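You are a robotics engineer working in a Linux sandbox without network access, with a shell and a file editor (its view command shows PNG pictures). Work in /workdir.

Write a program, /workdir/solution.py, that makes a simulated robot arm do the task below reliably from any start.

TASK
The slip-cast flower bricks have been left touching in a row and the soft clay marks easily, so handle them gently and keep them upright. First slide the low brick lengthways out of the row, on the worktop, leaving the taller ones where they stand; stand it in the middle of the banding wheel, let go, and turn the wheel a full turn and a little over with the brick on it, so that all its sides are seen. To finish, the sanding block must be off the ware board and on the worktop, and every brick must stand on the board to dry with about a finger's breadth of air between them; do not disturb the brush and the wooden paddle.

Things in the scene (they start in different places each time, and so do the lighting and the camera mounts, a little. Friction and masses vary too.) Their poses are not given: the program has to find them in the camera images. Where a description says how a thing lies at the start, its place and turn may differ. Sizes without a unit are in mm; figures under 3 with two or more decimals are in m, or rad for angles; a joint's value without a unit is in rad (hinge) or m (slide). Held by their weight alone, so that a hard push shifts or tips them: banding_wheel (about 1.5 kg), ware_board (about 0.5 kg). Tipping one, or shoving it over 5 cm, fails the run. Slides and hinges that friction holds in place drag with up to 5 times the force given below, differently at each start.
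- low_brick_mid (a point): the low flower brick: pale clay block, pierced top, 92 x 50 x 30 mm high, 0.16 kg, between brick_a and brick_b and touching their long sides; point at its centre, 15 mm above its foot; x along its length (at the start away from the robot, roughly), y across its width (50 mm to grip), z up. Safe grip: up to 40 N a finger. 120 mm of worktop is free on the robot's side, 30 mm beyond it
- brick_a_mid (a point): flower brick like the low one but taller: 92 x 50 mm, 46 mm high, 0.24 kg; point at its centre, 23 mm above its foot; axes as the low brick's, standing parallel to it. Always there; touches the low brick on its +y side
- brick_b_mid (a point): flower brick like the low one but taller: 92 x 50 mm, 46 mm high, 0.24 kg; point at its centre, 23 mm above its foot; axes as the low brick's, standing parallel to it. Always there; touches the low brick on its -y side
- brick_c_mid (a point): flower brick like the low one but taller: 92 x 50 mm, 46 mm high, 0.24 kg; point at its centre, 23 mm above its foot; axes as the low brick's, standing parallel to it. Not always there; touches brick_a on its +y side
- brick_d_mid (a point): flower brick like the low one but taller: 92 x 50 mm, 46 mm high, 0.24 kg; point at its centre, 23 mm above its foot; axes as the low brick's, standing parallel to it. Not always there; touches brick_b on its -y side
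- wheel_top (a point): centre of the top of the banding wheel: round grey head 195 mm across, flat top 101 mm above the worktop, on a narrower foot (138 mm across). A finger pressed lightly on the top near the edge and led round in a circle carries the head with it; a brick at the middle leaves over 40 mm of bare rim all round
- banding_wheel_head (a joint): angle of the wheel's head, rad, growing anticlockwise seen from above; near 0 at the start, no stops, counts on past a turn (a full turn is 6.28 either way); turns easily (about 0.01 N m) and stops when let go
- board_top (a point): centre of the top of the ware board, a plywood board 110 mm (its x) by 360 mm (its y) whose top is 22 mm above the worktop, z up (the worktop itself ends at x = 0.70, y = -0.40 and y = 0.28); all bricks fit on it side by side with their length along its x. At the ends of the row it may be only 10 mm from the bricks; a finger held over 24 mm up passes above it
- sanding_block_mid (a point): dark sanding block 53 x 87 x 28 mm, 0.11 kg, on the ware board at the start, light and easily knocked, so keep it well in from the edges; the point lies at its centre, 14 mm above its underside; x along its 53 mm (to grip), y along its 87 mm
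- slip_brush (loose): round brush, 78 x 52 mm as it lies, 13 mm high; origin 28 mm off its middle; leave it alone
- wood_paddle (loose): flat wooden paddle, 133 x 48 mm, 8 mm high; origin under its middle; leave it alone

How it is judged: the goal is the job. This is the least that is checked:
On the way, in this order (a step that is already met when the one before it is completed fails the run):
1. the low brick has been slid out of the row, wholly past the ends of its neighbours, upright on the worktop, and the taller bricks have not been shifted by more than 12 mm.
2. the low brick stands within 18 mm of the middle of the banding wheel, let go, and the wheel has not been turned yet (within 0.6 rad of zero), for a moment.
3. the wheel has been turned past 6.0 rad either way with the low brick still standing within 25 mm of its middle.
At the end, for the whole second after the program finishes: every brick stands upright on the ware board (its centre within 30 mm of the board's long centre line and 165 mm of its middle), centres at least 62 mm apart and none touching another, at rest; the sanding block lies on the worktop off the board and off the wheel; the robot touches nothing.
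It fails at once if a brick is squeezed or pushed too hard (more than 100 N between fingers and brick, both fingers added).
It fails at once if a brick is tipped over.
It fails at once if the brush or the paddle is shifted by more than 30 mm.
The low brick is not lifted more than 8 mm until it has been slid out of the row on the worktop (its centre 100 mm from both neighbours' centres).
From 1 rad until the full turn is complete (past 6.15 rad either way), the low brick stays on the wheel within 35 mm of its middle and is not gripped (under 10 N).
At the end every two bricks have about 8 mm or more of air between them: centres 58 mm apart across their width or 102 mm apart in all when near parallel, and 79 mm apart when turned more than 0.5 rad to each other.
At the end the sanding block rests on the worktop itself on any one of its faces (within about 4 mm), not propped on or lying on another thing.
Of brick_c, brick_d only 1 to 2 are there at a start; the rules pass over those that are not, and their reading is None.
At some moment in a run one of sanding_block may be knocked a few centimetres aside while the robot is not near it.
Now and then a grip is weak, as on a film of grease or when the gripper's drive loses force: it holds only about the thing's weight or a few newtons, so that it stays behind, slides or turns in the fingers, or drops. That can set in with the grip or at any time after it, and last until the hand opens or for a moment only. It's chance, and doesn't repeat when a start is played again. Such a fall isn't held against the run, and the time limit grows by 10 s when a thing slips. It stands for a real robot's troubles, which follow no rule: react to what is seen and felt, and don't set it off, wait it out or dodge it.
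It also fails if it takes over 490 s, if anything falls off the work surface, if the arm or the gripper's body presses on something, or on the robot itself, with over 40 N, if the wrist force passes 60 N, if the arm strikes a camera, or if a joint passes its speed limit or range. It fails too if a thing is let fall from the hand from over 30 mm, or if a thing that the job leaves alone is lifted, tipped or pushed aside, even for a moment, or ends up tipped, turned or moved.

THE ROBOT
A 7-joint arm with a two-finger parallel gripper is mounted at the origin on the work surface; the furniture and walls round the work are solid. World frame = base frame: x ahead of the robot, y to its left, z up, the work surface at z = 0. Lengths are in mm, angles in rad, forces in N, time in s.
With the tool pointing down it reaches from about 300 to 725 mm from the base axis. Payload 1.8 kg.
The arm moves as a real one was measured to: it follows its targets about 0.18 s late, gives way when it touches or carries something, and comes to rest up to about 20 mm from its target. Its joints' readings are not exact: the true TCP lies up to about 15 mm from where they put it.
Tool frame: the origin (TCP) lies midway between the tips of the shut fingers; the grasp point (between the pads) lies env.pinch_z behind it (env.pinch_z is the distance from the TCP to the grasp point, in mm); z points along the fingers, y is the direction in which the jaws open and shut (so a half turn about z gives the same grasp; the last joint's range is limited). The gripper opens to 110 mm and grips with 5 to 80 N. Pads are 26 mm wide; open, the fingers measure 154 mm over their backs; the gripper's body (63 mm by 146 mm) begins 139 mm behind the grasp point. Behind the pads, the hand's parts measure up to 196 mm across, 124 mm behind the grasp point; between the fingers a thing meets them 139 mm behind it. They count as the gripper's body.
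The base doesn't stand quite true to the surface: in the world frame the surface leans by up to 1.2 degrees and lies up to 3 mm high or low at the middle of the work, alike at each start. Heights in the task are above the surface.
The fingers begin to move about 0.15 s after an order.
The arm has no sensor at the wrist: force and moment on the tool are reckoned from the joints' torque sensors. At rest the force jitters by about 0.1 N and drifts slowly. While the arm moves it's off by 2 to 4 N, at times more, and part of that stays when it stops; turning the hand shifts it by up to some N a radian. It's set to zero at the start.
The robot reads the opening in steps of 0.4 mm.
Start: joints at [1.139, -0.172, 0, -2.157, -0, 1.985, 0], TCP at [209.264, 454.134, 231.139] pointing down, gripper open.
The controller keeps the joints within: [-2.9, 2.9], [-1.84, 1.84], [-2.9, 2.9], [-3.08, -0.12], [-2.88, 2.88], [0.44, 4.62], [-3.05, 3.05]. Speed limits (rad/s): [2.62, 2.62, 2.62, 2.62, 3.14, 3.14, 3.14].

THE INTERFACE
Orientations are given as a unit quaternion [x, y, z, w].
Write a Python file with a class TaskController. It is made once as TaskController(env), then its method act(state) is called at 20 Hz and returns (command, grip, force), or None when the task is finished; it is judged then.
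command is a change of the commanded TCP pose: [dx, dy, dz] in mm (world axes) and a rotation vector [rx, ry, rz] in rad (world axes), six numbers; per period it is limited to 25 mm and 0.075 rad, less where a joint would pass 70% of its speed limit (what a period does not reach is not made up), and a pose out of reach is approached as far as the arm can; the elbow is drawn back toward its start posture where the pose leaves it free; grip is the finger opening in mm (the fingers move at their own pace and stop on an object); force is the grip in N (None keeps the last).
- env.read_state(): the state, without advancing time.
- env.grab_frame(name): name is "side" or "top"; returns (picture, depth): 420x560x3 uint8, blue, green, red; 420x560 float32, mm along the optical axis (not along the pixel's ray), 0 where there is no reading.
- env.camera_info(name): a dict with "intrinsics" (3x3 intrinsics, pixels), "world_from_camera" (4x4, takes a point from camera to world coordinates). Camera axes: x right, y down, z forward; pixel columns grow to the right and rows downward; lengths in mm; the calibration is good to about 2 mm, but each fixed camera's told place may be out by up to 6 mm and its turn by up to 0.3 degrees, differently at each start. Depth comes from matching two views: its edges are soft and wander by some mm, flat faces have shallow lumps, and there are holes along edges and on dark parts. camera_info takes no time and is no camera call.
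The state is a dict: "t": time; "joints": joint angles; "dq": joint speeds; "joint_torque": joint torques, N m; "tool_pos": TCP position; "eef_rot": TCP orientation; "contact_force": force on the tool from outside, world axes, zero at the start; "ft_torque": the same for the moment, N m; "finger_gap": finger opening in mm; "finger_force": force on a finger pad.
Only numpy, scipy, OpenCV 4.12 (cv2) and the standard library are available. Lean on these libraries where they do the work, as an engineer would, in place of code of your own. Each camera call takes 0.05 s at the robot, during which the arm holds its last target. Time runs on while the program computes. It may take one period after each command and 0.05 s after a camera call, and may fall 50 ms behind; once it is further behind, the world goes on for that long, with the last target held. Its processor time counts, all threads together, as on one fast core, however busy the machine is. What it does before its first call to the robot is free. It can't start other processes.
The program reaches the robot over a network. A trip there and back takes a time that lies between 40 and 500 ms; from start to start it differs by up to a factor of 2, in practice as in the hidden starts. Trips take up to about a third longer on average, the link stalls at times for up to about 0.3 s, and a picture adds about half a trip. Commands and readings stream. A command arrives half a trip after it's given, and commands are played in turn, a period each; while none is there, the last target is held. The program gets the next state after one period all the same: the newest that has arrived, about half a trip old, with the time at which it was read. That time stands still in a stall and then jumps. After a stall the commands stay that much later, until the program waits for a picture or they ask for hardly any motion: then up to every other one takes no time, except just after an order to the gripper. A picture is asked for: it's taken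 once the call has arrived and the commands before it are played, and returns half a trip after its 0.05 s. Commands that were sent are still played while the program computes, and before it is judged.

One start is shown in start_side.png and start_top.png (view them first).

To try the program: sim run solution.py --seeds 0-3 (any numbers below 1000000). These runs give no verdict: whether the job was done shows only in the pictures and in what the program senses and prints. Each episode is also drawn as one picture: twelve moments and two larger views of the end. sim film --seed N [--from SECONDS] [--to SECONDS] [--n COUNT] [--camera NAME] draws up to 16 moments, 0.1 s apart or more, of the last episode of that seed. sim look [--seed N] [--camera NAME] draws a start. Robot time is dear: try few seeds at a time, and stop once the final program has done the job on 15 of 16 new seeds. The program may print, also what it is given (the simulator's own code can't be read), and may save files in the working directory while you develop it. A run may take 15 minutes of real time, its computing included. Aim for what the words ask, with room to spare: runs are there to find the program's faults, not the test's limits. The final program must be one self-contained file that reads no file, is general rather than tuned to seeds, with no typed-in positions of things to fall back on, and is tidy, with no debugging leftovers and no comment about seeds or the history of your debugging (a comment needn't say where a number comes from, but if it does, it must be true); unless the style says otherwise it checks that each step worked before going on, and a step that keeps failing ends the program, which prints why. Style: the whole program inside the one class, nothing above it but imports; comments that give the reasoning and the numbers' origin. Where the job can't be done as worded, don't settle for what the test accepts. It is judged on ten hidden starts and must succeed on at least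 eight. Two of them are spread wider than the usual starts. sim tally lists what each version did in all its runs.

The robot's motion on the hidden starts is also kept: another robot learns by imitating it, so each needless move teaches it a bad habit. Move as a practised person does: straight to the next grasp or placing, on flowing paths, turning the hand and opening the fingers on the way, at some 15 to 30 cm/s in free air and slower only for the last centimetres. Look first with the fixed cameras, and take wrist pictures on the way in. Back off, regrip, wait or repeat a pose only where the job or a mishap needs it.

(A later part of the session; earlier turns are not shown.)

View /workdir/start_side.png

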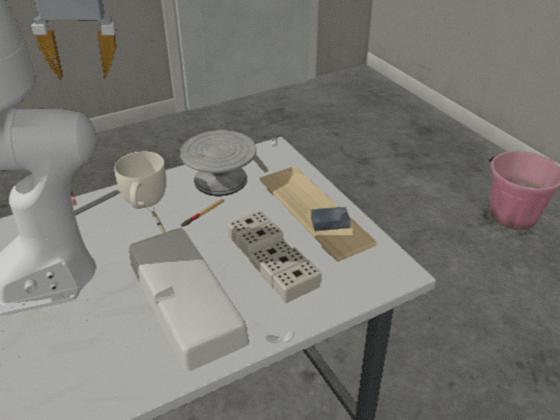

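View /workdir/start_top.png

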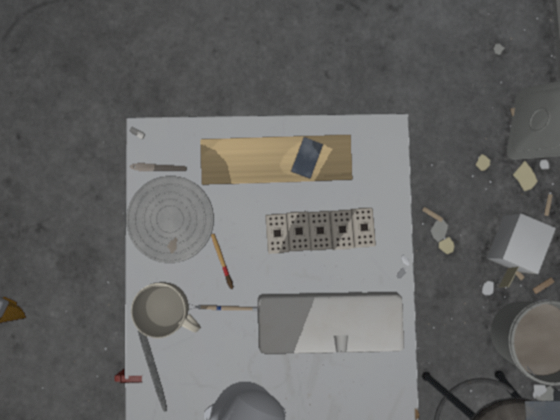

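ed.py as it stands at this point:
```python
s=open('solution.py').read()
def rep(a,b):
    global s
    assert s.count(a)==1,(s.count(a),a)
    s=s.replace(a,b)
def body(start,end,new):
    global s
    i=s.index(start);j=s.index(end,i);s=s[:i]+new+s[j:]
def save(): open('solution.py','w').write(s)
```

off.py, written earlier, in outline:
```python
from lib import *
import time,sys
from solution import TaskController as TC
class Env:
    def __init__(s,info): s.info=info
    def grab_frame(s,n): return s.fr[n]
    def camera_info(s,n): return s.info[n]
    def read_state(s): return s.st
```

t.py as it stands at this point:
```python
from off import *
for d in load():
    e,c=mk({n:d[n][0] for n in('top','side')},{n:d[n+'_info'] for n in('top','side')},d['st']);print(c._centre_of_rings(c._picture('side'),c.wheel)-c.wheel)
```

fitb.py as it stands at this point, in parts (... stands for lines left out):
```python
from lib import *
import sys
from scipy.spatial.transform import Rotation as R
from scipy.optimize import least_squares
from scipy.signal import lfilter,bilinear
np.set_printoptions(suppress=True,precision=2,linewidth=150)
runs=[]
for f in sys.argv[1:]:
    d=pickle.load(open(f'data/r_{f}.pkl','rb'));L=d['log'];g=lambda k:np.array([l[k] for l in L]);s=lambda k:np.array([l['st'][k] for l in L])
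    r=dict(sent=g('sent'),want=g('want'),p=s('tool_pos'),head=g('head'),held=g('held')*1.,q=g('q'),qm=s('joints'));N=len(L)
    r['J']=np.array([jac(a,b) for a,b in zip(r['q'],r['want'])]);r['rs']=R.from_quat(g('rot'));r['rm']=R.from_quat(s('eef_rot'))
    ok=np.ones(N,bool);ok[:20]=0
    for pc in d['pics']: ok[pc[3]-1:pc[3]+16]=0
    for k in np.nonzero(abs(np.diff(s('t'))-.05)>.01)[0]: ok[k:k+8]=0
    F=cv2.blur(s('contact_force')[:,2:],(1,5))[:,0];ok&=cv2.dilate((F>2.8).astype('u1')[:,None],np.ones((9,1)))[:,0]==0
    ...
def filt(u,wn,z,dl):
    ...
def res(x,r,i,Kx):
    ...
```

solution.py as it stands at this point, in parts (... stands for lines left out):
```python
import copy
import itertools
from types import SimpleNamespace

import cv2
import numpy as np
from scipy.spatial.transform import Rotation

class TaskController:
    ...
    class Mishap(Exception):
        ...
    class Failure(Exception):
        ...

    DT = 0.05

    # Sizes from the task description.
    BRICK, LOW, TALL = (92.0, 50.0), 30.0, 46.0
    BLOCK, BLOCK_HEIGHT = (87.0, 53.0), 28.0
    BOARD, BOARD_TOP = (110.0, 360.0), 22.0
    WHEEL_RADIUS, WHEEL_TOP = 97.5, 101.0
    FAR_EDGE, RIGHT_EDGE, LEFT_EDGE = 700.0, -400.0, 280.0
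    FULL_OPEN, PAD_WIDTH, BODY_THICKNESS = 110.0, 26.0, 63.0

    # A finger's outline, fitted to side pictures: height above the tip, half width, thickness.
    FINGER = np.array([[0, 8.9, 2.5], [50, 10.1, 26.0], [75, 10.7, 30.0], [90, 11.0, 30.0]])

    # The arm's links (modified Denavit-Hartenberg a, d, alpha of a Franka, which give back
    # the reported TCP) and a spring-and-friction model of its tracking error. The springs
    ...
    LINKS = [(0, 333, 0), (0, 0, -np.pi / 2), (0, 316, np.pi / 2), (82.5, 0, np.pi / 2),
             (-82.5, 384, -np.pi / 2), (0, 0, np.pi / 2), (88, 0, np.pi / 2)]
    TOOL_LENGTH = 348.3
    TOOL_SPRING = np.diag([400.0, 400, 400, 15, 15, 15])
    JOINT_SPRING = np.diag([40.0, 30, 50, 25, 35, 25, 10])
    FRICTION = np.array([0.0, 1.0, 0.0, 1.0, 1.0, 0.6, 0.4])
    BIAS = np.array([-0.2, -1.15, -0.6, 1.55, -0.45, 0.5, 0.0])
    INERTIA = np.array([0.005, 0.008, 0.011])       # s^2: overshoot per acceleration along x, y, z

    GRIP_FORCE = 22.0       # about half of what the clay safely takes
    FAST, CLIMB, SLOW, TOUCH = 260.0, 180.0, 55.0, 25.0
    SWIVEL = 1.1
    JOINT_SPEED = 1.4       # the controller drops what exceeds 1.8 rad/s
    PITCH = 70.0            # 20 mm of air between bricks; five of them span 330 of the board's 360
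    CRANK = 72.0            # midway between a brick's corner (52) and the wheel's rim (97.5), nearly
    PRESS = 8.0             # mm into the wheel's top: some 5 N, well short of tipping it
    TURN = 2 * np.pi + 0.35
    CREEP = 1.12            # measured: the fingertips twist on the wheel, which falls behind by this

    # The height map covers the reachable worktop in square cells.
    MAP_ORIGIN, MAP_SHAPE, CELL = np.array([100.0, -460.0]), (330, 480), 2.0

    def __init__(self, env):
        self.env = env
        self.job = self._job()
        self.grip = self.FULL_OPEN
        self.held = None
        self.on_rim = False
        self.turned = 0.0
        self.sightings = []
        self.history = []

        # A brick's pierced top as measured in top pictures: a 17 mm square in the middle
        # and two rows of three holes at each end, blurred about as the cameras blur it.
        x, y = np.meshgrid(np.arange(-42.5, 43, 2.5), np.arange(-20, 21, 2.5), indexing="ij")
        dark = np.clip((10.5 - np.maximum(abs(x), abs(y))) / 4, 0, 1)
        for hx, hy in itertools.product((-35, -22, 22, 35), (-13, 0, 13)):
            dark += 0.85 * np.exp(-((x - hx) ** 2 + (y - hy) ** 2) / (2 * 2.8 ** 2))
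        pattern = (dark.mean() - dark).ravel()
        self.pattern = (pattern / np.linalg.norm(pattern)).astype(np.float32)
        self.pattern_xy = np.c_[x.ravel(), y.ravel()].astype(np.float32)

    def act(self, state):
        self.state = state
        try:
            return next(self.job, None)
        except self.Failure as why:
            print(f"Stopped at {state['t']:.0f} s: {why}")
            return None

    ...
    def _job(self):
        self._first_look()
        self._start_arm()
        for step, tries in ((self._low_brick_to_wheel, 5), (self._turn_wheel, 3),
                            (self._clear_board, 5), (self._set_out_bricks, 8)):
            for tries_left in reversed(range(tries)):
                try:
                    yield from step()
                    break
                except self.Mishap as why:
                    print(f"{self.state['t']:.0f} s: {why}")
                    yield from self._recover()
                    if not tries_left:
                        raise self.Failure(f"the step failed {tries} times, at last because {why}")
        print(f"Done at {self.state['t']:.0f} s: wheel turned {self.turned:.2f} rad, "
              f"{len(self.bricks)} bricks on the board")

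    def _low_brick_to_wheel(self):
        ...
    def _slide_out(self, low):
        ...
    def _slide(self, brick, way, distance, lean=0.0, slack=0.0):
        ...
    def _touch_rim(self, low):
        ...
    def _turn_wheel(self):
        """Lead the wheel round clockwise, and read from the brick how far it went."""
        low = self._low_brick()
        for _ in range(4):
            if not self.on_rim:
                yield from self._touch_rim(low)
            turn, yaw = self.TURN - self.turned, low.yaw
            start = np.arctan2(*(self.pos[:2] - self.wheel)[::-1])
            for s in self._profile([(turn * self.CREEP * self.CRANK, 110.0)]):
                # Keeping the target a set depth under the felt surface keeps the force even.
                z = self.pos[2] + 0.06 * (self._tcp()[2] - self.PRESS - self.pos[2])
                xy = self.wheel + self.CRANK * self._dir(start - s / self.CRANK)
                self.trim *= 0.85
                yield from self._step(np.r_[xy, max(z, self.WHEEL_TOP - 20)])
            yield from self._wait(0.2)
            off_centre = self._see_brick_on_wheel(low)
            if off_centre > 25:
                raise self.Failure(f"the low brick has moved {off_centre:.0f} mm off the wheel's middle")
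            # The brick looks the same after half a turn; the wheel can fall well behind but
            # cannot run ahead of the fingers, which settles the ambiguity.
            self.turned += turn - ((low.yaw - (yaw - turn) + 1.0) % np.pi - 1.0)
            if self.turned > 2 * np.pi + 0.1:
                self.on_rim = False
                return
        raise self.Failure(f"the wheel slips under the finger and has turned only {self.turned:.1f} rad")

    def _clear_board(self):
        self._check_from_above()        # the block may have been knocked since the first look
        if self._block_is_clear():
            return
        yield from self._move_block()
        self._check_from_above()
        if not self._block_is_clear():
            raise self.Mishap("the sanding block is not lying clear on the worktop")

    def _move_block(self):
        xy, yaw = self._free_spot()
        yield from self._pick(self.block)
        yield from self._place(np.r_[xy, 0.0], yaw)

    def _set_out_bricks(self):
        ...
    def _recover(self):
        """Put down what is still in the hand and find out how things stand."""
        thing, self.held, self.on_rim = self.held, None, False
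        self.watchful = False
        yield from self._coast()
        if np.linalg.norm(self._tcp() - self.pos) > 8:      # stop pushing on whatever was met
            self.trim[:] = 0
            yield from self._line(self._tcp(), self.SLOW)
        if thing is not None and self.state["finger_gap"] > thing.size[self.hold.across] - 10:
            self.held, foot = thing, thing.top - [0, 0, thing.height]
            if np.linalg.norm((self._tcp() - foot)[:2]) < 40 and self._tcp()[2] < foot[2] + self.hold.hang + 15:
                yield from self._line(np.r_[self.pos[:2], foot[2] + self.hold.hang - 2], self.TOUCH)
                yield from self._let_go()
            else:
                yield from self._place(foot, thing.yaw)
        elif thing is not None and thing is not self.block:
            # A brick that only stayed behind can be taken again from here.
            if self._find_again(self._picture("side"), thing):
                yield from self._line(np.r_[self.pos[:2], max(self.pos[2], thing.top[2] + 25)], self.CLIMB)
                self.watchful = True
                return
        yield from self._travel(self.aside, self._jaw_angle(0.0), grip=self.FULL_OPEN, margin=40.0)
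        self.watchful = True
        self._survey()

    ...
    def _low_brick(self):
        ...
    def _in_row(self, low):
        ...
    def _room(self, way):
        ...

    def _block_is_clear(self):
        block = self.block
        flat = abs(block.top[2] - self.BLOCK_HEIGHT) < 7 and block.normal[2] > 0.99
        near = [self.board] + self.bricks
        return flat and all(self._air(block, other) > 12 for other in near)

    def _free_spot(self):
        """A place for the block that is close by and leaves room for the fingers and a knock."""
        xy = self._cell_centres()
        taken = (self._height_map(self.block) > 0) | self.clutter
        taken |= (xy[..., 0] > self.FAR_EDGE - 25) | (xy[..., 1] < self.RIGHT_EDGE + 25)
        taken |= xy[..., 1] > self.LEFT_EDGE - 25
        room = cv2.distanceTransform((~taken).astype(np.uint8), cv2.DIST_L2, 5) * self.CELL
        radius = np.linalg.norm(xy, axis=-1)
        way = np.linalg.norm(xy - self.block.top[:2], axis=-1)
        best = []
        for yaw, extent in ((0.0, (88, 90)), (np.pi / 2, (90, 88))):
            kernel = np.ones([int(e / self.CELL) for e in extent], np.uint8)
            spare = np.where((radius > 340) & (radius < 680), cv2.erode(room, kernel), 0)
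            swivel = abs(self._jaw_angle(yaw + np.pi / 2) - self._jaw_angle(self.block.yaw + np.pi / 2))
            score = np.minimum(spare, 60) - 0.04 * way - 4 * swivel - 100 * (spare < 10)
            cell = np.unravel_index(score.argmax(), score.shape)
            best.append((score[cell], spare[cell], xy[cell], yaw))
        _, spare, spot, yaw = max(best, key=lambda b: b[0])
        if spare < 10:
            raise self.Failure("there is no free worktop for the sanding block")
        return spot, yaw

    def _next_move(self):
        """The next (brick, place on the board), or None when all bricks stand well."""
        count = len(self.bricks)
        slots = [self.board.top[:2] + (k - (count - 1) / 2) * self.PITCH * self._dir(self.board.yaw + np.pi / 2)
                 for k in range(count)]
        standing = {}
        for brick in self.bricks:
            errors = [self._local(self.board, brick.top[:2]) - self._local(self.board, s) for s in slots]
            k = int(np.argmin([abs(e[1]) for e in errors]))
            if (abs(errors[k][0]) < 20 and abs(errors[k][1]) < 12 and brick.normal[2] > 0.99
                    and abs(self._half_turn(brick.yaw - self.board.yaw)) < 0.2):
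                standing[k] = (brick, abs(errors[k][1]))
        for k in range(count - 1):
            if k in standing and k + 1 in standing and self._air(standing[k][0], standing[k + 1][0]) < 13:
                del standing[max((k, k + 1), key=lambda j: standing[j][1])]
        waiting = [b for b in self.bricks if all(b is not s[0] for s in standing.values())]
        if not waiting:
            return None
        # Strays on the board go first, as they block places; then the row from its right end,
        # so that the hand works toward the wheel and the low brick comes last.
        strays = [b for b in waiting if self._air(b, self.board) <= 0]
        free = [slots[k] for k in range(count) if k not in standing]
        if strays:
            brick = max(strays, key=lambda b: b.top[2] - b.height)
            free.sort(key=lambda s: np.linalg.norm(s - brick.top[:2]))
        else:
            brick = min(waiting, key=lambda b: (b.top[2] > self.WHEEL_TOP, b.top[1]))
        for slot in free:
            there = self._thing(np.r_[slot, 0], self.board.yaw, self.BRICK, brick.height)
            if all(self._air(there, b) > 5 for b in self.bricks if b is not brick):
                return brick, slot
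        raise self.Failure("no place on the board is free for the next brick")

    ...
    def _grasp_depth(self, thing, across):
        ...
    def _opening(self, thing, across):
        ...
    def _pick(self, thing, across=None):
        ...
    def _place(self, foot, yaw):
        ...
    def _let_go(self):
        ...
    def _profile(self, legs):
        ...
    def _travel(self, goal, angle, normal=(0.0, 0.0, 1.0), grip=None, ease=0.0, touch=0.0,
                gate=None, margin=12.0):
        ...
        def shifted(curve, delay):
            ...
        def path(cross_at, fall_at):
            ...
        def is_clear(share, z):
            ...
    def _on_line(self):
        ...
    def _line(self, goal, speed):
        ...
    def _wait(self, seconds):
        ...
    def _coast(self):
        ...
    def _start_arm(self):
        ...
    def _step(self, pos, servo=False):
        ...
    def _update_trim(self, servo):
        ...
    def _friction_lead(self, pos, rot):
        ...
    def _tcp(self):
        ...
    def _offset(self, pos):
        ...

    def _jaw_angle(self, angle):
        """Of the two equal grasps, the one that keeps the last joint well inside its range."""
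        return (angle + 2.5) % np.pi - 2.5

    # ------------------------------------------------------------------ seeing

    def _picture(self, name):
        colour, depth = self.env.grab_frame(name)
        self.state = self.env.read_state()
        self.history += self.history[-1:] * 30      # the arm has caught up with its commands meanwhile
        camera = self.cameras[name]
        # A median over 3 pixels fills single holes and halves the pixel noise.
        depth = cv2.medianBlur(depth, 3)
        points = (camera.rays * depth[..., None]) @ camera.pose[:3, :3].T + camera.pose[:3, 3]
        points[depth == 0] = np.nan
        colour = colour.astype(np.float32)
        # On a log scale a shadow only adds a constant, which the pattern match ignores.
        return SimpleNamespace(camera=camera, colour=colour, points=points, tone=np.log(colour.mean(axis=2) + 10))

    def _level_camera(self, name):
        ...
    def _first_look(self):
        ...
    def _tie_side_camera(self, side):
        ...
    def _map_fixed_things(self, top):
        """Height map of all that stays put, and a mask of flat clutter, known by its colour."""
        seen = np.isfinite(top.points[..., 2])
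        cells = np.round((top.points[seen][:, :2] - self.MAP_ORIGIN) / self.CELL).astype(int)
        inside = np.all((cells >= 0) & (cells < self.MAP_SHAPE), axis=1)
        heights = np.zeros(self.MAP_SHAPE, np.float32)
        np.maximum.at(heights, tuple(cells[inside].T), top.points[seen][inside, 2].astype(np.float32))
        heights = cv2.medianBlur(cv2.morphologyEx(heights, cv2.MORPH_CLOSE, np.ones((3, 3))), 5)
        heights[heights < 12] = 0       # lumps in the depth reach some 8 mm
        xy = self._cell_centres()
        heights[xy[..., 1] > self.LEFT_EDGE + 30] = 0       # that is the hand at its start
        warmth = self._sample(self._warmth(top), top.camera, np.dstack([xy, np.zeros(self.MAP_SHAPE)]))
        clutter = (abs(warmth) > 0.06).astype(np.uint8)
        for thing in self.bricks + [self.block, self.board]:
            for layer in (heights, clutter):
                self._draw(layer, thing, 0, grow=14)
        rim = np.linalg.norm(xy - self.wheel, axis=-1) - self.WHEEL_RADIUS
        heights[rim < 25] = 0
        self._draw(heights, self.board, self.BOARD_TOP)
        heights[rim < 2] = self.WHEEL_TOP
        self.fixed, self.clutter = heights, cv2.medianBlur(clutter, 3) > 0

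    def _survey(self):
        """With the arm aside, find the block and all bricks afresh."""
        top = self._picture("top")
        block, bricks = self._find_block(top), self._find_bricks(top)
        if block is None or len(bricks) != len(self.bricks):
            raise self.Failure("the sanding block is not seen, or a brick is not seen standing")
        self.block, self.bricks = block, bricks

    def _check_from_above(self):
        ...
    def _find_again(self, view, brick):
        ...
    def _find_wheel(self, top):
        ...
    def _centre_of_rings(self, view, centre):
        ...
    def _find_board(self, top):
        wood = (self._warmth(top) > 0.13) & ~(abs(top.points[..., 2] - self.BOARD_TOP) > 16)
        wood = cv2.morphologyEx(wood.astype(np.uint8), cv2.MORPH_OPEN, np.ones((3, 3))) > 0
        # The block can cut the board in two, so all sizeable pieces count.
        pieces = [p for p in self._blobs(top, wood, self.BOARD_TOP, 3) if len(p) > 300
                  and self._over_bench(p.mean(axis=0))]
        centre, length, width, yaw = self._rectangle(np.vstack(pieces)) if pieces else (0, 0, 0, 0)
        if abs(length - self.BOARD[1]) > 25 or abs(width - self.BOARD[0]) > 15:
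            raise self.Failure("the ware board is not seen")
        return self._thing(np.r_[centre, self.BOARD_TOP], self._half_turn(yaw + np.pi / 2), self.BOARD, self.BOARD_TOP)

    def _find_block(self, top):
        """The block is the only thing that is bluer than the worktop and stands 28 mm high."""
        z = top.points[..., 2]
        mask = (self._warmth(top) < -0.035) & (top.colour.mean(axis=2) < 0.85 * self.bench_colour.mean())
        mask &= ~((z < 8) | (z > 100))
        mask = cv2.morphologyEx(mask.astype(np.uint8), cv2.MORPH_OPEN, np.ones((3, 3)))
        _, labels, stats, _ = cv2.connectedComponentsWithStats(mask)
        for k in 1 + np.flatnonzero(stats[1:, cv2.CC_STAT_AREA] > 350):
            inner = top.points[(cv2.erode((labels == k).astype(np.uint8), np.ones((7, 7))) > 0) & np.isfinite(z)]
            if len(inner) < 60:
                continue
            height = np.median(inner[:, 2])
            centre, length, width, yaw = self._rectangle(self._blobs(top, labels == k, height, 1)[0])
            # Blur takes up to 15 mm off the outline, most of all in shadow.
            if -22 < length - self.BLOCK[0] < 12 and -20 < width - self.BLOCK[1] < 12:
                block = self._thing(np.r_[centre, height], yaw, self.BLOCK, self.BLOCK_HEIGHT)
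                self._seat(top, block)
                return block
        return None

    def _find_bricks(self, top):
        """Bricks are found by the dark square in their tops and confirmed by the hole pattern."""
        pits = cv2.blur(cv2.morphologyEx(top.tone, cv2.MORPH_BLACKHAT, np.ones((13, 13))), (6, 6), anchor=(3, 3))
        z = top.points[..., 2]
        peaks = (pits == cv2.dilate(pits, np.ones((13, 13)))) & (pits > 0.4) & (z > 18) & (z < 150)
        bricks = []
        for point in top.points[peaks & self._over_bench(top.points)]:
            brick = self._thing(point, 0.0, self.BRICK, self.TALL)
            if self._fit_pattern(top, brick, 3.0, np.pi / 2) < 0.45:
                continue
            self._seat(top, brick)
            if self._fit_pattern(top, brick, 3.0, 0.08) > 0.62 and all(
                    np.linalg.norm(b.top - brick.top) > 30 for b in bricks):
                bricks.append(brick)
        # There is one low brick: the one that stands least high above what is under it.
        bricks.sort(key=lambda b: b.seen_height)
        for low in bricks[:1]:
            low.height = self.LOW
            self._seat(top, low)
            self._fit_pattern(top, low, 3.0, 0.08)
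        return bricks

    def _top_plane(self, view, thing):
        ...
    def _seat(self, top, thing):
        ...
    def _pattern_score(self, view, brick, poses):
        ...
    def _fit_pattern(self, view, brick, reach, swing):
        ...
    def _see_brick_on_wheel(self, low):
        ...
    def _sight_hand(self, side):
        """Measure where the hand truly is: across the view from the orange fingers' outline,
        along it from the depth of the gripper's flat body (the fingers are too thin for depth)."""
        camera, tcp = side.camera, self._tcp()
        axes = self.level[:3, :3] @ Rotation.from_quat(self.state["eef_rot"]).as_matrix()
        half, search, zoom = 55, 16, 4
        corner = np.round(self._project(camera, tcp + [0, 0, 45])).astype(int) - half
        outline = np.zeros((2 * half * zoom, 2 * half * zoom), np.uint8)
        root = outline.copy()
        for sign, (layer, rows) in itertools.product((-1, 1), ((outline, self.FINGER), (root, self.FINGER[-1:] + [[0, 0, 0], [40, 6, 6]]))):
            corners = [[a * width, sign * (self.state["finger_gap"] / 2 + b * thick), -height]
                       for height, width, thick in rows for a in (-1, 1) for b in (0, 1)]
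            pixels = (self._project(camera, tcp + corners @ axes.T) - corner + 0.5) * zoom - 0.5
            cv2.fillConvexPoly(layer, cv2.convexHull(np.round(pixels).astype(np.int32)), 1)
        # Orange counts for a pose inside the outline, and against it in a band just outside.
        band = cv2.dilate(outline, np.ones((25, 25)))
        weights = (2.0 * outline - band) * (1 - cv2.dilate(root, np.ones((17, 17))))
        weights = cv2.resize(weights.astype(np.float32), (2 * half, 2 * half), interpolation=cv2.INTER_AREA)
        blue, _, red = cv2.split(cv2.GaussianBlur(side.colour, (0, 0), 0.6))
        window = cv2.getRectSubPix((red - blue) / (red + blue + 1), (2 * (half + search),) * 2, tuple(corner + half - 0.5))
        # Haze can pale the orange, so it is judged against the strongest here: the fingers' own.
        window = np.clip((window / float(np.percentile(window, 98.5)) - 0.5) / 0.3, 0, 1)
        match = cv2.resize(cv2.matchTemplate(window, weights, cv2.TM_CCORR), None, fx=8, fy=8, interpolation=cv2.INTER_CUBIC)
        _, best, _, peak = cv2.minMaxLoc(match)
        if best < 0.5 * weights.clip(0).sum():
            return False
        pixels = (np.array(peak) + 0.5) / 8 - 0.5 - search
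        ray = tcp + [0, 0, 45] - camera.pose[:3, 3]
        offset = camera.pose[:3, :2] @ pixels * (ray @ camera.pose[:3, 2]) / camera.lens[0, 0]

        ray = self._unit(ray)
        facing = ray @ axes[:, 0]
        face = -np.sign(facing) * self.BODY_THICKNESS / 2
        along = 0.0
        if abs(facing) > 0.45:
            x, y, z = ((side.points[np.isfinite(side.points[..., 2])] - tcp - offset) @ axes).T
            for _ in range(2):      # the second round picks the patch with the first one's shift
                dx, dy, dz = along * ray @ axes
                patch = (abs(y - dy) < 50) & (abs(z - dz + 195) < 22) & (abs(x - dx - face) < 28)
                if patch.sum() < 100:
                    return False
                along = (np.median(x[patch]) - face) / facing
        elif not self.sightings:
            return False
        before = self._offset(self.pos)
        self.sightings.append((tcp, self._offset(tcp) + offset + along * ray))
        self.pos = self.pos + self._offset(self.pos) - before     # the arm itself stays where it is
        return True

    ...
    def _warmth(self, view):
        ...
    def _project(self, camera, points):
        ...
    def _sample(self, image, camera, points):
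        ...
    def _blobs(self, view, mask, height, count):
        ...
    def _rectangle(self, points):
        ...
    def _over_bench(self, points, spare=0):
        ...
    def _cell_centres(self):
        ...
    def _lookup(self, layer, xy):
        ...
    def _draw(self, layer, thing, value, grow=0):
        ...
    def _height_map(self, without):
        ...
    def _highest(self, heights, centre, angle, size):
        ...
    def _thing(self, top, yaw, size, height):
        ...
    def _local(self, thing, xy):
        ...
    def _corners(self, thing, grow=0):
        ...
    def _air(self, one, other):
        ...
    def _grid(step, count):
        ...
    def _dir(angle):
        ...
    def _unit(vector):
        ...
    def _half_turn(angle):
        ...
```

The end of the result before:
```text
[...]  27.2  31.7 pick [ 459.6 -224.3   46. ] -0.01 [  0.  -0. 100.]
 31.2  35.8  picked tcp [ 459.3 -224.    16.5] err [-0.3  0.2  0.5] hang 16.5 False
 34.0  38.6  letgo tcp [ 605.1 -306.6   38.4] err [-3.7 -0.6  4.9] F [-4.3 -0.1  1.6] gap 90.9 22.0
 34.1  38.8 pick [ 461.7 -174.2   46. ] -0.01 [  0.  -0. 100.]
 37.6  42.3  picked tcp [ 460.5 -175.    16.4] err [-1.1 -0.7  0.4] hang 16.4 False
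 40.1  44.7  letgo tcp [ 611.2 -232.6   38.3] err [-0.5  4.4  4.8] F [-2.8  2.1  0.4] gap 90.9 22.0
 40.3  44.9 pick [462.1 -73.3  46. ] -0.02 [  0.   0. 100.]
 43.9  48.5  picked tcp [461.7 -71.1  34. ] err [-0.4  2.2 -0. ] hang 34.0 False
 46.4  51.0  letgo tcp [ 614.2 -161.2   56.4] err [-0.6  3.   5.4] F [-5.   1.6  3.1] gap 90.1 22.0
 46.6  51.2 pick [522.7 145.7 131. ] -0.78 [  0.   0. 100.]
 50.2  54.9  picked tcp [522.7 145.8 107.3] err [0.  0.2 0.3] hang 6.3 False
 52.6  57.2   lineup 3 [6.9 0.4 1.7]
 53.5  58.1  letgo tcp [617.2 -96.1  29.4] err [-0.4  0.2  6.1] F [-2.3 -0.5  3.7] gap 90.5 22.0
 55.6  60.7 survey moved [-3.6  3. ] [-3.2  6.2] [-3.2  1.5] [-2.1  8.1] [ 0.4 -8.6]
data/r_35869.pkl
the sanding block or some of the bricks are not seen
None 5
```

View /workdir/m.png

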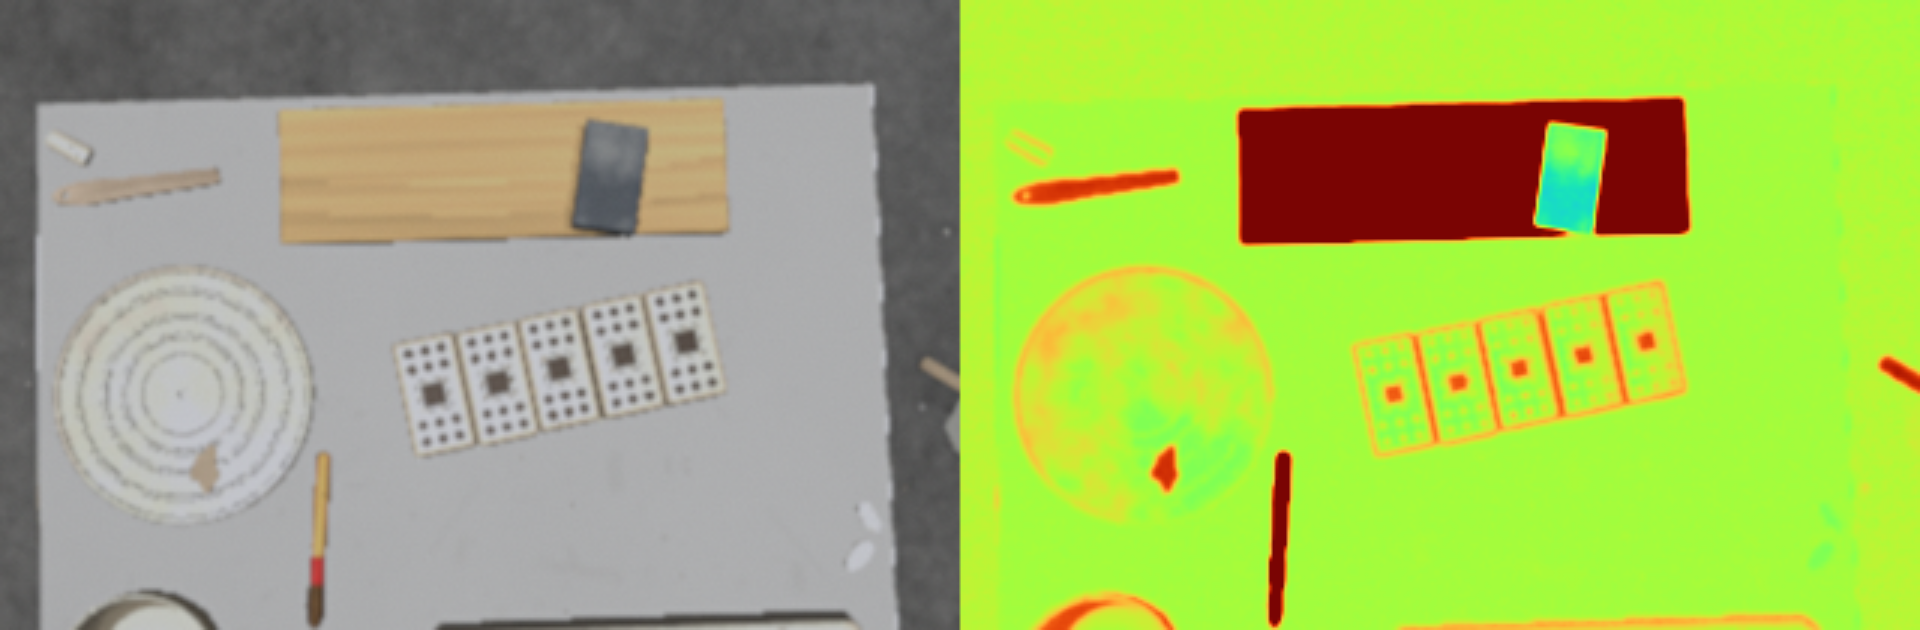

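```bash
cd /workdir; python3 - <<'E'
from ed import *
body("    def _find_block","    def _find_bricks",'''    def _find_block(self, top):
        """The block is dark, raised and bluish. How bluish depends on the light and pales
        toward one end, so several limits are tried and the outline nearest its size is kept."""
        z, warmth = top.points[..., 2], self._warmth(top)
        dark = (top.colour.mean(axis=2) < 0.88 * self.bench_colour.mean()) & ~((z < 12) | (z > 100))
        best, least = None, 26.0
        for limit in (-0.04, -0.015, 0.01, 0.04):
            mask = cv2.morphologyEx((dark & (warmth < limit)).astype(np.uint8), cv2.MORPH_OPEN, np.ones((3, 3)))
            _, labels, stats, _ = cv2.connectedComponentsWithStats(mask)
            for k in np.flatnonzero(abs(stats[:, cv2.CC_STAT_AREA] - 800) < 450):      # some 800 pixels
                patch = labels == k
                heights = z[patch & np.isfinite(z)]
                if len(heights) < 100 or np.percentile(warmth[patch], 25) > -0.012:
                    continue
                height = np.percentile(heights, 70)
                centre, length, width, yaw = self._rectangle(self._blobs(top, patch, height, 1)[0])
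                misfit = abs(length - self.BLOCK[0] + 4) + abs(width - self.BLOCK[1] + 4)   # its edges are rounded
                if misfit < least:
                    best, least = self._thing(np.r_[centre, height], yaw, self.BLOCK, self.BLOCK_HEIGHT), misfit
        if best is not None:
            self._seat(top, best)
        return best

''')
rep("(pits > 0.4)","(pits > 0.25)")
rep("2 * np.pi + 0.35","2 * np.pi + 0.45")
rep("PITCH = 70.0            # 20 mm of air between bricks; five of them span 330 of the board's 360","PITCH = 71.0            # 21 mm of air between bricks; five of them span 334 of the board's 360")
rep('''                self.on_rim = False
                return
''','''                self._feel_height()
                self._check_from_above()        # the block may have been knocked meanwhile
                return
''')
rep('''        self._check_from_above()        # the block may have been knocked since the first look
''','')
rep('''        before = self._offset(self.pos)
        self.sightings.append((tcp, self._offset(tcp) + offset + along * ray))
        self.pos = self.pos + self._offset(self.pos) - before     # the arm itself stays where it is
        return True
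''','''        self._recalibrate(self.sightings + [(tcp, self._offset(tcp) + offset + along * ray)])
        return True

    def _feel_height(self):
        """With the fingertips on the wheel their height is known, and better than depth gives
        it; slide all sightings most of the way to it along their lines of sight."""
        rise = 0.8 * np.clip(self.WHEEL_TOP - self._tcp()[2], -6, 6)
        eye = self.cameras["side"].pose[:3, 3]
        self._recalibrate([(place, offset + rise * (place - eye) / (place - eye)[2])
                           for place, offset in self.sightings])

    def _recalibrate(self, sightings):
        before = self._offset(self.pos)
        self.sightings = sightings
        self.pos = self.pos + self._offset(self.pos) - before       # the arm itself stays where it is
''')
body("        warmth = self._sample(self._warmth(top)","    def _survey",'''        # Flat tools are lost in those lumps, but show by their colour.
        warmth = self._sample(self._warmth(top), top.camera, np.dstack([xy, np.zeros(self.MAP_SHAPE)]))
        heights = np.maximum(heights, np.float32(13) * cv2.medianBlur((abs(warmth) > 0.06).astype(np.uint8), 3))
        # Things of known shape are rubbed out, soft edges and all, and drawn sharp instead.
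        for thing in self.bricks + [self.block, self.board]:
            self._draw(heights, thing, 0, grow=14)
        rim = np.linalg.norm(xy - self.wheel, axis=-1) - self.WHEEL_RADIUS
        heights[(rim < 25) & (heights > 13)] = 0
        self._draw(heights, self.board, self.BOARD_TOP)
        heights[rim < 2] = self.WHEEL_TOP
        self.fixed = heights

''')
rep('"""Height map of all that stays put, and a mask of flat clutter, known by its colour."""','"""Height map of all that stays put."""')
rep('''        taken = (self._height_map(self.block) > 0) | self.clutter
''','''        heights = self._height_map(self.block)
        for brick in self.bricks:       # the fingers will need the worktop at the bricks' ends
            self._draw(heights, brick, brick.top[2], grow=np.array([20, 0]))
        taken = heights > 0
''')
body("        best = []\n        for yaw, extent","    def _next_move",'''        # A square as wide as the block is long also covers the fingers at its sides.
        side = int(self.BLOCK[0] / self.CELL) + 1
        spare = np.where((radius > 340) & (radius < 680), cv2.erode(room, np.ones((side, side))), 0)
        score = np.minimum(spare, 60) - 0.04 * way - 100 * (spare < 4)
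        cell = np.unravel_index(score.argmax(), score.shape)
        if spare[cell] < 4:
            raise self.Failure("there is no free worktop for the sanding block")
        return xy[cell]

''')
rep("        xy, yaw = self._free_spot()\n","        xy = self._free_spot()\n")
rep("yield from self._place(np.r_[xy, 0.0], yaw)","yield from self._place(np.r_[xy, 0.0], 0.0)")
rep('''        self._first_look()
        self._start_arm()
''','''        self._insist(self._first_look)
        self._start_arm()
''')
rep('''        self.watchful = True
        self._survey()
''','''        self.watchful = True
        self._insist(self._survey)
''')
rep('''    def _picture(self, name):''','''    def _insist(self, look):
        """Depth is noisy and things can be caught moving, so a look gets three tries."""
        for _ in range(2):
            with contextlib.suppress(self.Failure):
                return look()
        return look()

    def _picture(self, name):''')
rep("import copy\n","import contextlib\nimport copy\n")
rep("Stopped at {state['t']:.0f}","Stopped at {self.state['t']:.0f}")
save()
E
cat > t.py <<'E'
from off import *
for f in sorted(glob.glob('data/r_3*.pkl')):
  d=pickle.load(open(f,'rb'));P=d['pics'];t=time.process_time();e,c=mk({p[0]:p[1] for p in P[:2]},d['info'],P[0][2]);t=time.process_time()-t
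  top=c._picture('top');side=c._picture('side');pits=cv2.blur(cv2.morphologyEx(top.tone,cv2.MORPH_BLACKHAT,np.ones((13,13))),(6,6))
  pv=[pits[tuple(c._project(top.camera,b.top).round().astype(int)[::-1])] for b in c.bricks]
  sc=lambda v:min(c._pattern_score(v,b,np.r_[b.top[:2],b.yaw][None])[0] for b in c.bricks[1:])
  w=c._dir(c.row.yaw)
  print(f[7:12],'%.2f'%t,len(c.bricks),'pit %.2f top %.2f side %.2f'%(min(pv),sc(top),sc(side)),'wood %.2f'%np.median(c._warmth(top)[(abs(top.points[...,2]-22)<4)&(top.points[...,0]>590)]),'h',np.array([b.seen_height for b in c.bricks[:2]]),'room',c._room(-w),c._room(w),c._free_spot(),end=' | ')
  for p in P:
    if p[0]=='top':
      e.fr={'top':p[1]};b=c._find_block(c._picture('top'));print(b and (b.top.round().astype(int).tolist(),round(float(b.yaw),2)),end=' ')
  print()
E
python3 t.py
```

```text
35732 0.61 5 pit 0.71 top 0.95 side 0.93 wood 0.20 h [30.2 45.2] room 156.0 62.0 [366. -42.] | ([628, -157, 50], -0.03) ([628, -157, 50], -0.04) None ([343, -93, 28], -0.05) 
35869 0.43 5 pit 0.68 top 0.95 side 0.91 wood 0.24 h [31.5 44.5] room 146.0 56.0 [ 350. -298.] | ([614, -184, 50], -0.17) 
35966 0.40 5 pit 0.68 top 0.95 side 0.88 wood 0.20 h [28.8 43.4] room 98.0 102.0 [ 480. -296.] | ([609, -104, 50], -0.1) ([675, -121, 50], -0.15) None ([485, -295, 28], 0.03) 
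36111 0.43 4 pit 0.97 top 0.94 side 0.92 wood 0.22 h [28.4 45. ] room 168.0 44.0 [416.  18.] | ([612, -115, 50], -0.36) ([612, -115, 50], -0.36) ([604, -79, 50], -0.37) ([604, -79, 50], -0.37) None ([366, -282, 28], -0.0) 
36420 0.41 4 pit 0.69 top 0.94 side 0.91 wood 0.20 h [32.8 45.5] room 144.0 48.0 [ 488. -312.] | ([603, -130, 50], 0.09) ([624, -99, 50], 0.09) ([17, 66, 108], -0.47) ([350, -121, 28], 0.02) 
36742 0.44 4 pit 0.55 top 0.96 side 0.89 wood 0.18 h [30.5 43.5] room 164.0 32.0 [356. -78.] | ([629, -167, 50], 0.07) ([629, -123, 50], 0.06) None ([367, -83, 28], 0.02) 
36928 0.62 5 pit 0.92 top 0.94 side 0.89 wood 0.22 h [30.5 43.7] room 168.0 34.0 [408. -18.] | ([626, -233, 50], -0.04) ([626, -234, 50], -0.03) None ([538, -56, 28], -0.03) ([538, -55, 28], -0.03) ([499, -61, 28], -0.03) 
37220 0.61 4 pit 0.69 top 0.94 side 0.94 wood 0.20 h [30.5 43. ] room 152.0 32.0 [ 348. -292.] | ([607, -235, 50], 0.24) ([607, -235, 50], 0.24) None ([390, -226, 28], -0.03) 
38354 0.63 4 pit 0.87 top 0.95 side 0.91 wood 0.21 h [33.5 41.5] room 168.0 28.0 [348. -22.] | ([615, -151, 50], -0.02) ([615, -151, 50], -0.02) None ([329, -79, 28], -0.02) 
38368 0.55 4 pit 0.84 top 0.95 side 0.90 wood 0.21 h [28.2 44.7] room 148.0 40.0 [448.  12.] | ([620, -132, 50], 0.0) ([620, -132, 50], 0.0) ([621, -131, 50], -0.0) ([620, -131, 50], -0.0) ([636, -182, 50], 0.0) None ([355, -135, 28], -0.04) ([355, -135, 28], -0.06) 
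38379 0.67 5 pit 0.66 top 0.93 side 0.90 wood 0.21 h [29.2 42.6] room 118.0 60.0 [ 464. -298.] | ([585, -203, 50], -0.02) ([587, -203, 50], 0.04) None ([480, -339, 28], -0.03) 
38462 0.56 5 pit 0.71 top 0.93 side 0.91 wood 0.22 h [26.7 43.1] room 168.0 30.0 [358. -32.] | ([630, -257, 50], -0.39) ([630, -257, 50], -0.39) None ([321, -172, 28], -0.02) 
38492 0.62 5 pit 0.75 top 0.95 side 0.92 wood 0.19 h [31.1 44. ] room 154.0 50.0 [348. -10.] | ([624, -213, 50], 0.27) ([554, -197, 39], 0.14) ([20, -72, 41], -0.01) ([358, -45, 28], 0.04) 
38580 0.58 4 pit 0.82 top 0.96 side 0.93 wood 0.16 h [30.9 44. ] room 168.0 36.0 [424. -32.] | ([617, -139, 50], 0.22) ([616, -139, 50], 0.21) None ([489, -55, 28], -0.03)
```

```bash
cd /workdir; python3 - <<'E'
from ed import *
body("    def _free_spot","    def _next_move",'''    def _free_spot(self):
        """A place for the block: close by, with room for the fingers, and far enough from the
        edges and the loose tools that a knock does no harm."""
        def distance_to(mask):
            return cv2.distanceTransform((~mask).astype(np.uint8), cv2.DIST_L2, 5) * self.CELL

        xy = self._cell_centres()
        heights = self._height_map(self.block)
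        for brick in self.bricks:       # the fingers will need the worktop at the bricks' ends
            self._draw(heights, brick, brick.top[2], grow=np.array([20, 0]))
        beyond = ~self._over_bench(xy)
        # A square as wide as the block is long also covers the fingers at its sides.
        side = int(self.BLOCK[0] / self.CELL) + 1
        spare = cv2.erode(distance_to((heights > 0) | beyond), np.ones((side, side)))
        safety = distance_to(beyond | (heights == self.TOOL_HEIGHT))
        radius = np.linalg.norm(xy, axis=-1)
        score = np.minimum(spare, 30) + 0.5 * np.minimum(safety, 140) - 0.04 * np.linalg.norm(xy - self.block.top[:2], axis=-1)
        score[(spare < 6) | (safety < 70) | (radius < 340) | (radius > 680)] = -np.inf
        if np.isinf(score.max()):
            raise self.Failure("there is no free worktop for the sanding block")
        return xy[np.unravel_index(score.argmax(), score.shape)]

''')
rep("np.float32(13) * cv2","np.float32(self.TOOL_HEIGHT) * cv2")
rep("(heights > 13)] = 0","(heights > self.TOOL_HEIGHT)] = 0")
rep("    WHEEL_RADIUS, WHEEL_TOP = 97.5, 101.0\n","    WHEEL_RADIUS, WHEEL_TOP = 97.5, 101.0\n    TOOL_HEIGHT = 13.0\n")
rep("if misfit < least:","if misfit < least and self._over_bench(centre, 30):")
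rep('''        wood = (self._warmth(top) > 0.13) & ~(abs(top.points[..., 2] - self.BOARD_TOP) > 16)
''','''        """The board is the wood-coloured patch at its height; most that is so high is board."""
        warmth, off_level = self._warmth(top), abs(top.points[..., 2] - self.BOARD_TOP)
        wood = (warmth > 0.62 * np.percentile(warmth[(off_level < 5) & self._over_bench(top.points)], 70)) & ~(off_level > 16)
''')
save()
E
cat > t2.py <<'E'
from off import *
ims=[]
for f in sorted(glob.glob('data/r_3*.pkl')):
  d=pickle.load(open(f,'rb'));P=d['pics'];e,c=mk({p[0]:p[1] for p in P[:2]},d['info'],P[0][2])
  c.bricks[0].top=np.r_[c.wheel,131];xy=c._free_spot();print(c.board.top,round(c.board.yaw,3),xy)
  h=cv2.applyColorMap((c._height_map(None)*2).clip(0,255).astype('u1'),cv2.COLORMAP_TURBO)
  m=np.zeros(c.MAP_SHAPE,'u1');c._draw(m,c._thing(np.r_[xy,0],0,c.BLOCK,0),1);h[m>0]=(255,0,255);ims.append(h[::-1,::-1][10:280,100:460])
ims+=[0*ims[0]]*(-len(ims)%5);cv2.imwrite('m.png',np.vstack([np.hstack(ims[i:i+5]) for i in range(0,len(ims),5)]))
E
python3 t2.py
```

View /workdir/m.png

```bash
cd /workdir; sim film --seed 13 --from 6 --to 30 --n 16
```

```text
[ 643.  -125.8   22. ] 0.039 [ 358. -100.]
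[ 628.9 -101.4   22. ] -0.001 [ 346. -260.]
[ 622.6 -155.1   22. ] -0.049 [ 486. -290.]
[ 628.6 -142.1   22. ] 0.02 [ 348. -190.]
[ 613.1 -201.6   22. ] -0.042 [ 338. -130.]
[ 628.5 -179.2   22. ] -0.027 [ 356. -146.]
[ 641.4 -153.    22. ] -0.025 [516. -40.]
[ 609.3 -153.6   22. ] 0.034 [ 346. -256.]
[ 616.6 -157.3   22. ] -0.009 [ 346. -248.]
[ 620.7 -131.    22. ] -0.03 [ 348. -132.]
[ 604.7 -138.7   22. ] -0.051 [ 468. -294.]
[ 638.  -151.3   22. ] -0.034 [ 358. -256.]
[ 628.1 -126.1   22. ] 0.012 [ 344. -136.]
[ 629.5 -145.    22. ] -0.032 [502. -64.]
```

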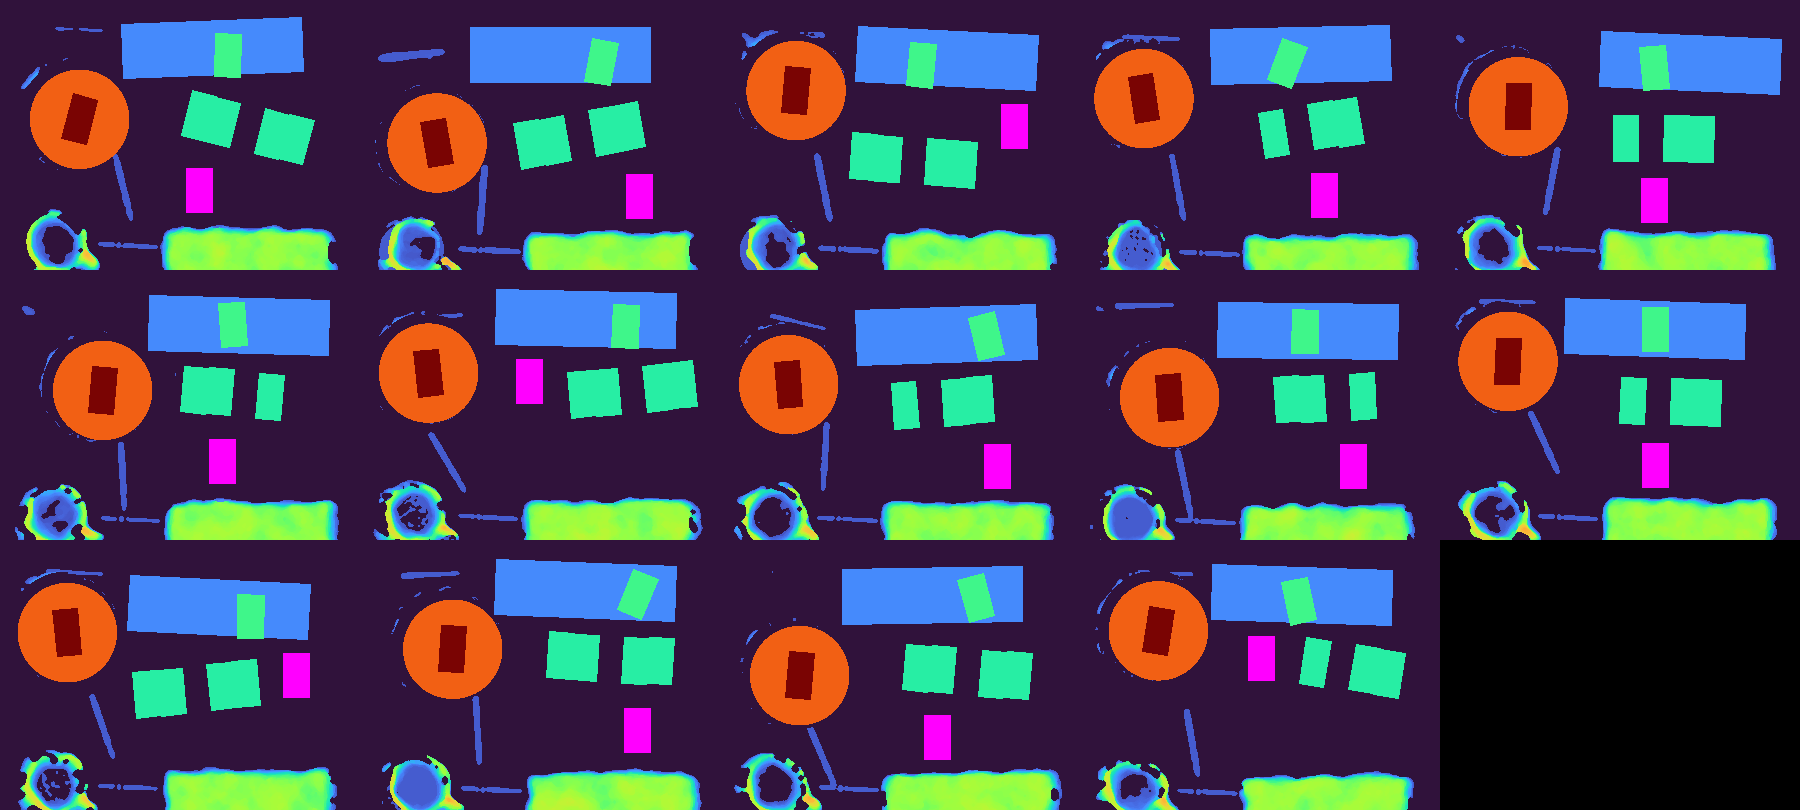

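```text
picture: /workdir/pics/part_0_13.png
```

```bash
cd /workdir; python3 - <<'E'
from ed import *
body("        xy = self._cell_centres()\n        heights = self._height_map(self.block)","    def _next_move",'''        def least_under(distances, size):
            return cv2.erode(distances, np.ones([int(s / self.CELL) + 1 for s in size]))

        xy = self._cell_centres()
        heights, beyond = self._height_map(self.block), ~self._over_bench(xy)
        for_fingers = distance_to((heights > 0) | beyond)
        for brick in self.bricks:       # the fingers will later need the worktop at the bricks' ends
            self._draw(heights, brick, brick.top[2], grow=np.array([20, 0]))
        for_block = distance_to(heights > 0)
        safety, radius = distance_to(beyond | (heights == self.TOOL_HEIGHT)), np.linalg.norm(xy, axis=-1)
        merit = 0.5 * np.minimum(safety, 140) - 0.04 * np.linalg.norm(xy - self.block.top[:2], axis=-1)
        merit[(safety < 70) | (radius < 325) | (radius > 680)] = -np.inf
        body, with_fingers = np.array(self.BLOCK), np.add(self.BLOCK, (0, 44))
        choices = []
        for yaw, order in ((0.0, [0, 1]), (np.pi / 2, [1, 0])):
            spare = np.minimum(least_under(for_block, body[order]), least_under(for_fingers, with_fingers[order]) + 4)
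            score = np.where(spare > 5, merit + 1.5 * np.minimum(spare, 30), -np.inf)
            choices.append((score.max(), xy[np.unravel_index(score.argmax(), score.shape)], yaw))
        score, spot, yaw = max(choices, key=lambda choice: choice[0])
        if np.isinf(score):
            raise self.Failure("there is no free worktop for the sanding block")
        return spot, yaw

''')
rep("        xy = self._free_spot()\n","        xy, yaw = self._free_spot()\n")
rep("np.r_[xy, 0.0], 0.0)","np.r_[xy, 0.0], yaw)")
save()
E
cat > t3.py <<'E'
from off import *
for f in ('35966','38379','35869'):
  d=pickle.load(open(f'data/r_{f}.pkl','rb'));P=d['pics'];e,c=mk({p[0]:p[1] for p in P[:2]},d['info'],P[0][2])
  c.bricks[0].top=np.r_[c.wheel,131]
  for x,yaw in ((410,0),(430,.2),(445,-.2),(460,.1)):
    out=[]
    for y in (-120,-160,-200,-240):
      for b,k in zip(c.bricks[1:],(-2,-1,1,2)): b.top=np.r_[np.array([x,y])+50*k*c._dir(yaw+np.pi/2),46];b.yaw=yaw
      try: s=c._free_spot();out.append((s[0].tolist(),round(s[1],1)))
      except Exception: out.append(None)
    print(f,x,out)
E
python3 t3.py
```

View /workdir/pics/part_0_13.png

```text
35966 410 [([514.0, -62.0], 1.6), ([514.0, -62.0], 1.6), ([510.0, -16.0], 0.0), ([498.0, -42.0], 0.0)]
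35966 430 [([338.0, -250.0], 1.6), ([516.0, -18.0], 1.6), ([510.0, -18.0], 0.0), ([500.0, -34.0], 0.0)]
35966 445 [([354.0, -308.0], 1.6), ([344.0, -112.0], 1.6), ([508.0, -14.0], 1.6), ([498.0, -38.0], 0.0)]
35966 460 [([350.0, -260.0], 1.6), ([346.0, -198.0], 1.6), ([346.0, -238.0], 1.6), ([498.0, -38.0], 0.0)]
38379 410 [([466.0, -316.0], 1.6), ([504.0, -2.0], 0.0), ([480.0, -2.0], 1.6), ([480.0, -42.0], 0.0)]
38379 430 [([340.0, -260.0], 1.6), ([336.0, -260.0], 1.6), ([488.0, 0.0], 0.0), ([480.0, -34.0], 0.0)]
38379 445 [([364.0, -310.0], 1.6), ([344.0, -112.0], 1.6), ([480.0, 0.0], 1.6), ([478.0, -38.0], 1.6)]
38379 460 [([350.0, -246.0], 1.6), ([348.0, -254.0], 1.6), ([348.0, -238.0], 1.6), ([480.0, -38.0], 0.0)]
35869 410 [([516.0, -184.0], 1.6), ([516.0, -184.0], 1.6), ([516.0, -184.0], 1.6), ([502.0, -42.0], 0.0)]
35869 430 [([338.0, -260.0], 1.6), ([520.0, -48.0], 1.6), ([516.0, -48.0], 1.6), ([502.0, -36.0], 0.0)]
35869 445 [([354.0, -308.0], 1.6), ([340.0, -110.0], 1.6), ([340.0, -138.0], 1.6), ([502.0, -40.0], 0.0)]
35869 460 [([350.0, -260.0], 1.6), ([348.0, -260.0], 1.6), ([346.0, -238.0], 1.6), ([502.0, -38.0], 0.0)]
```

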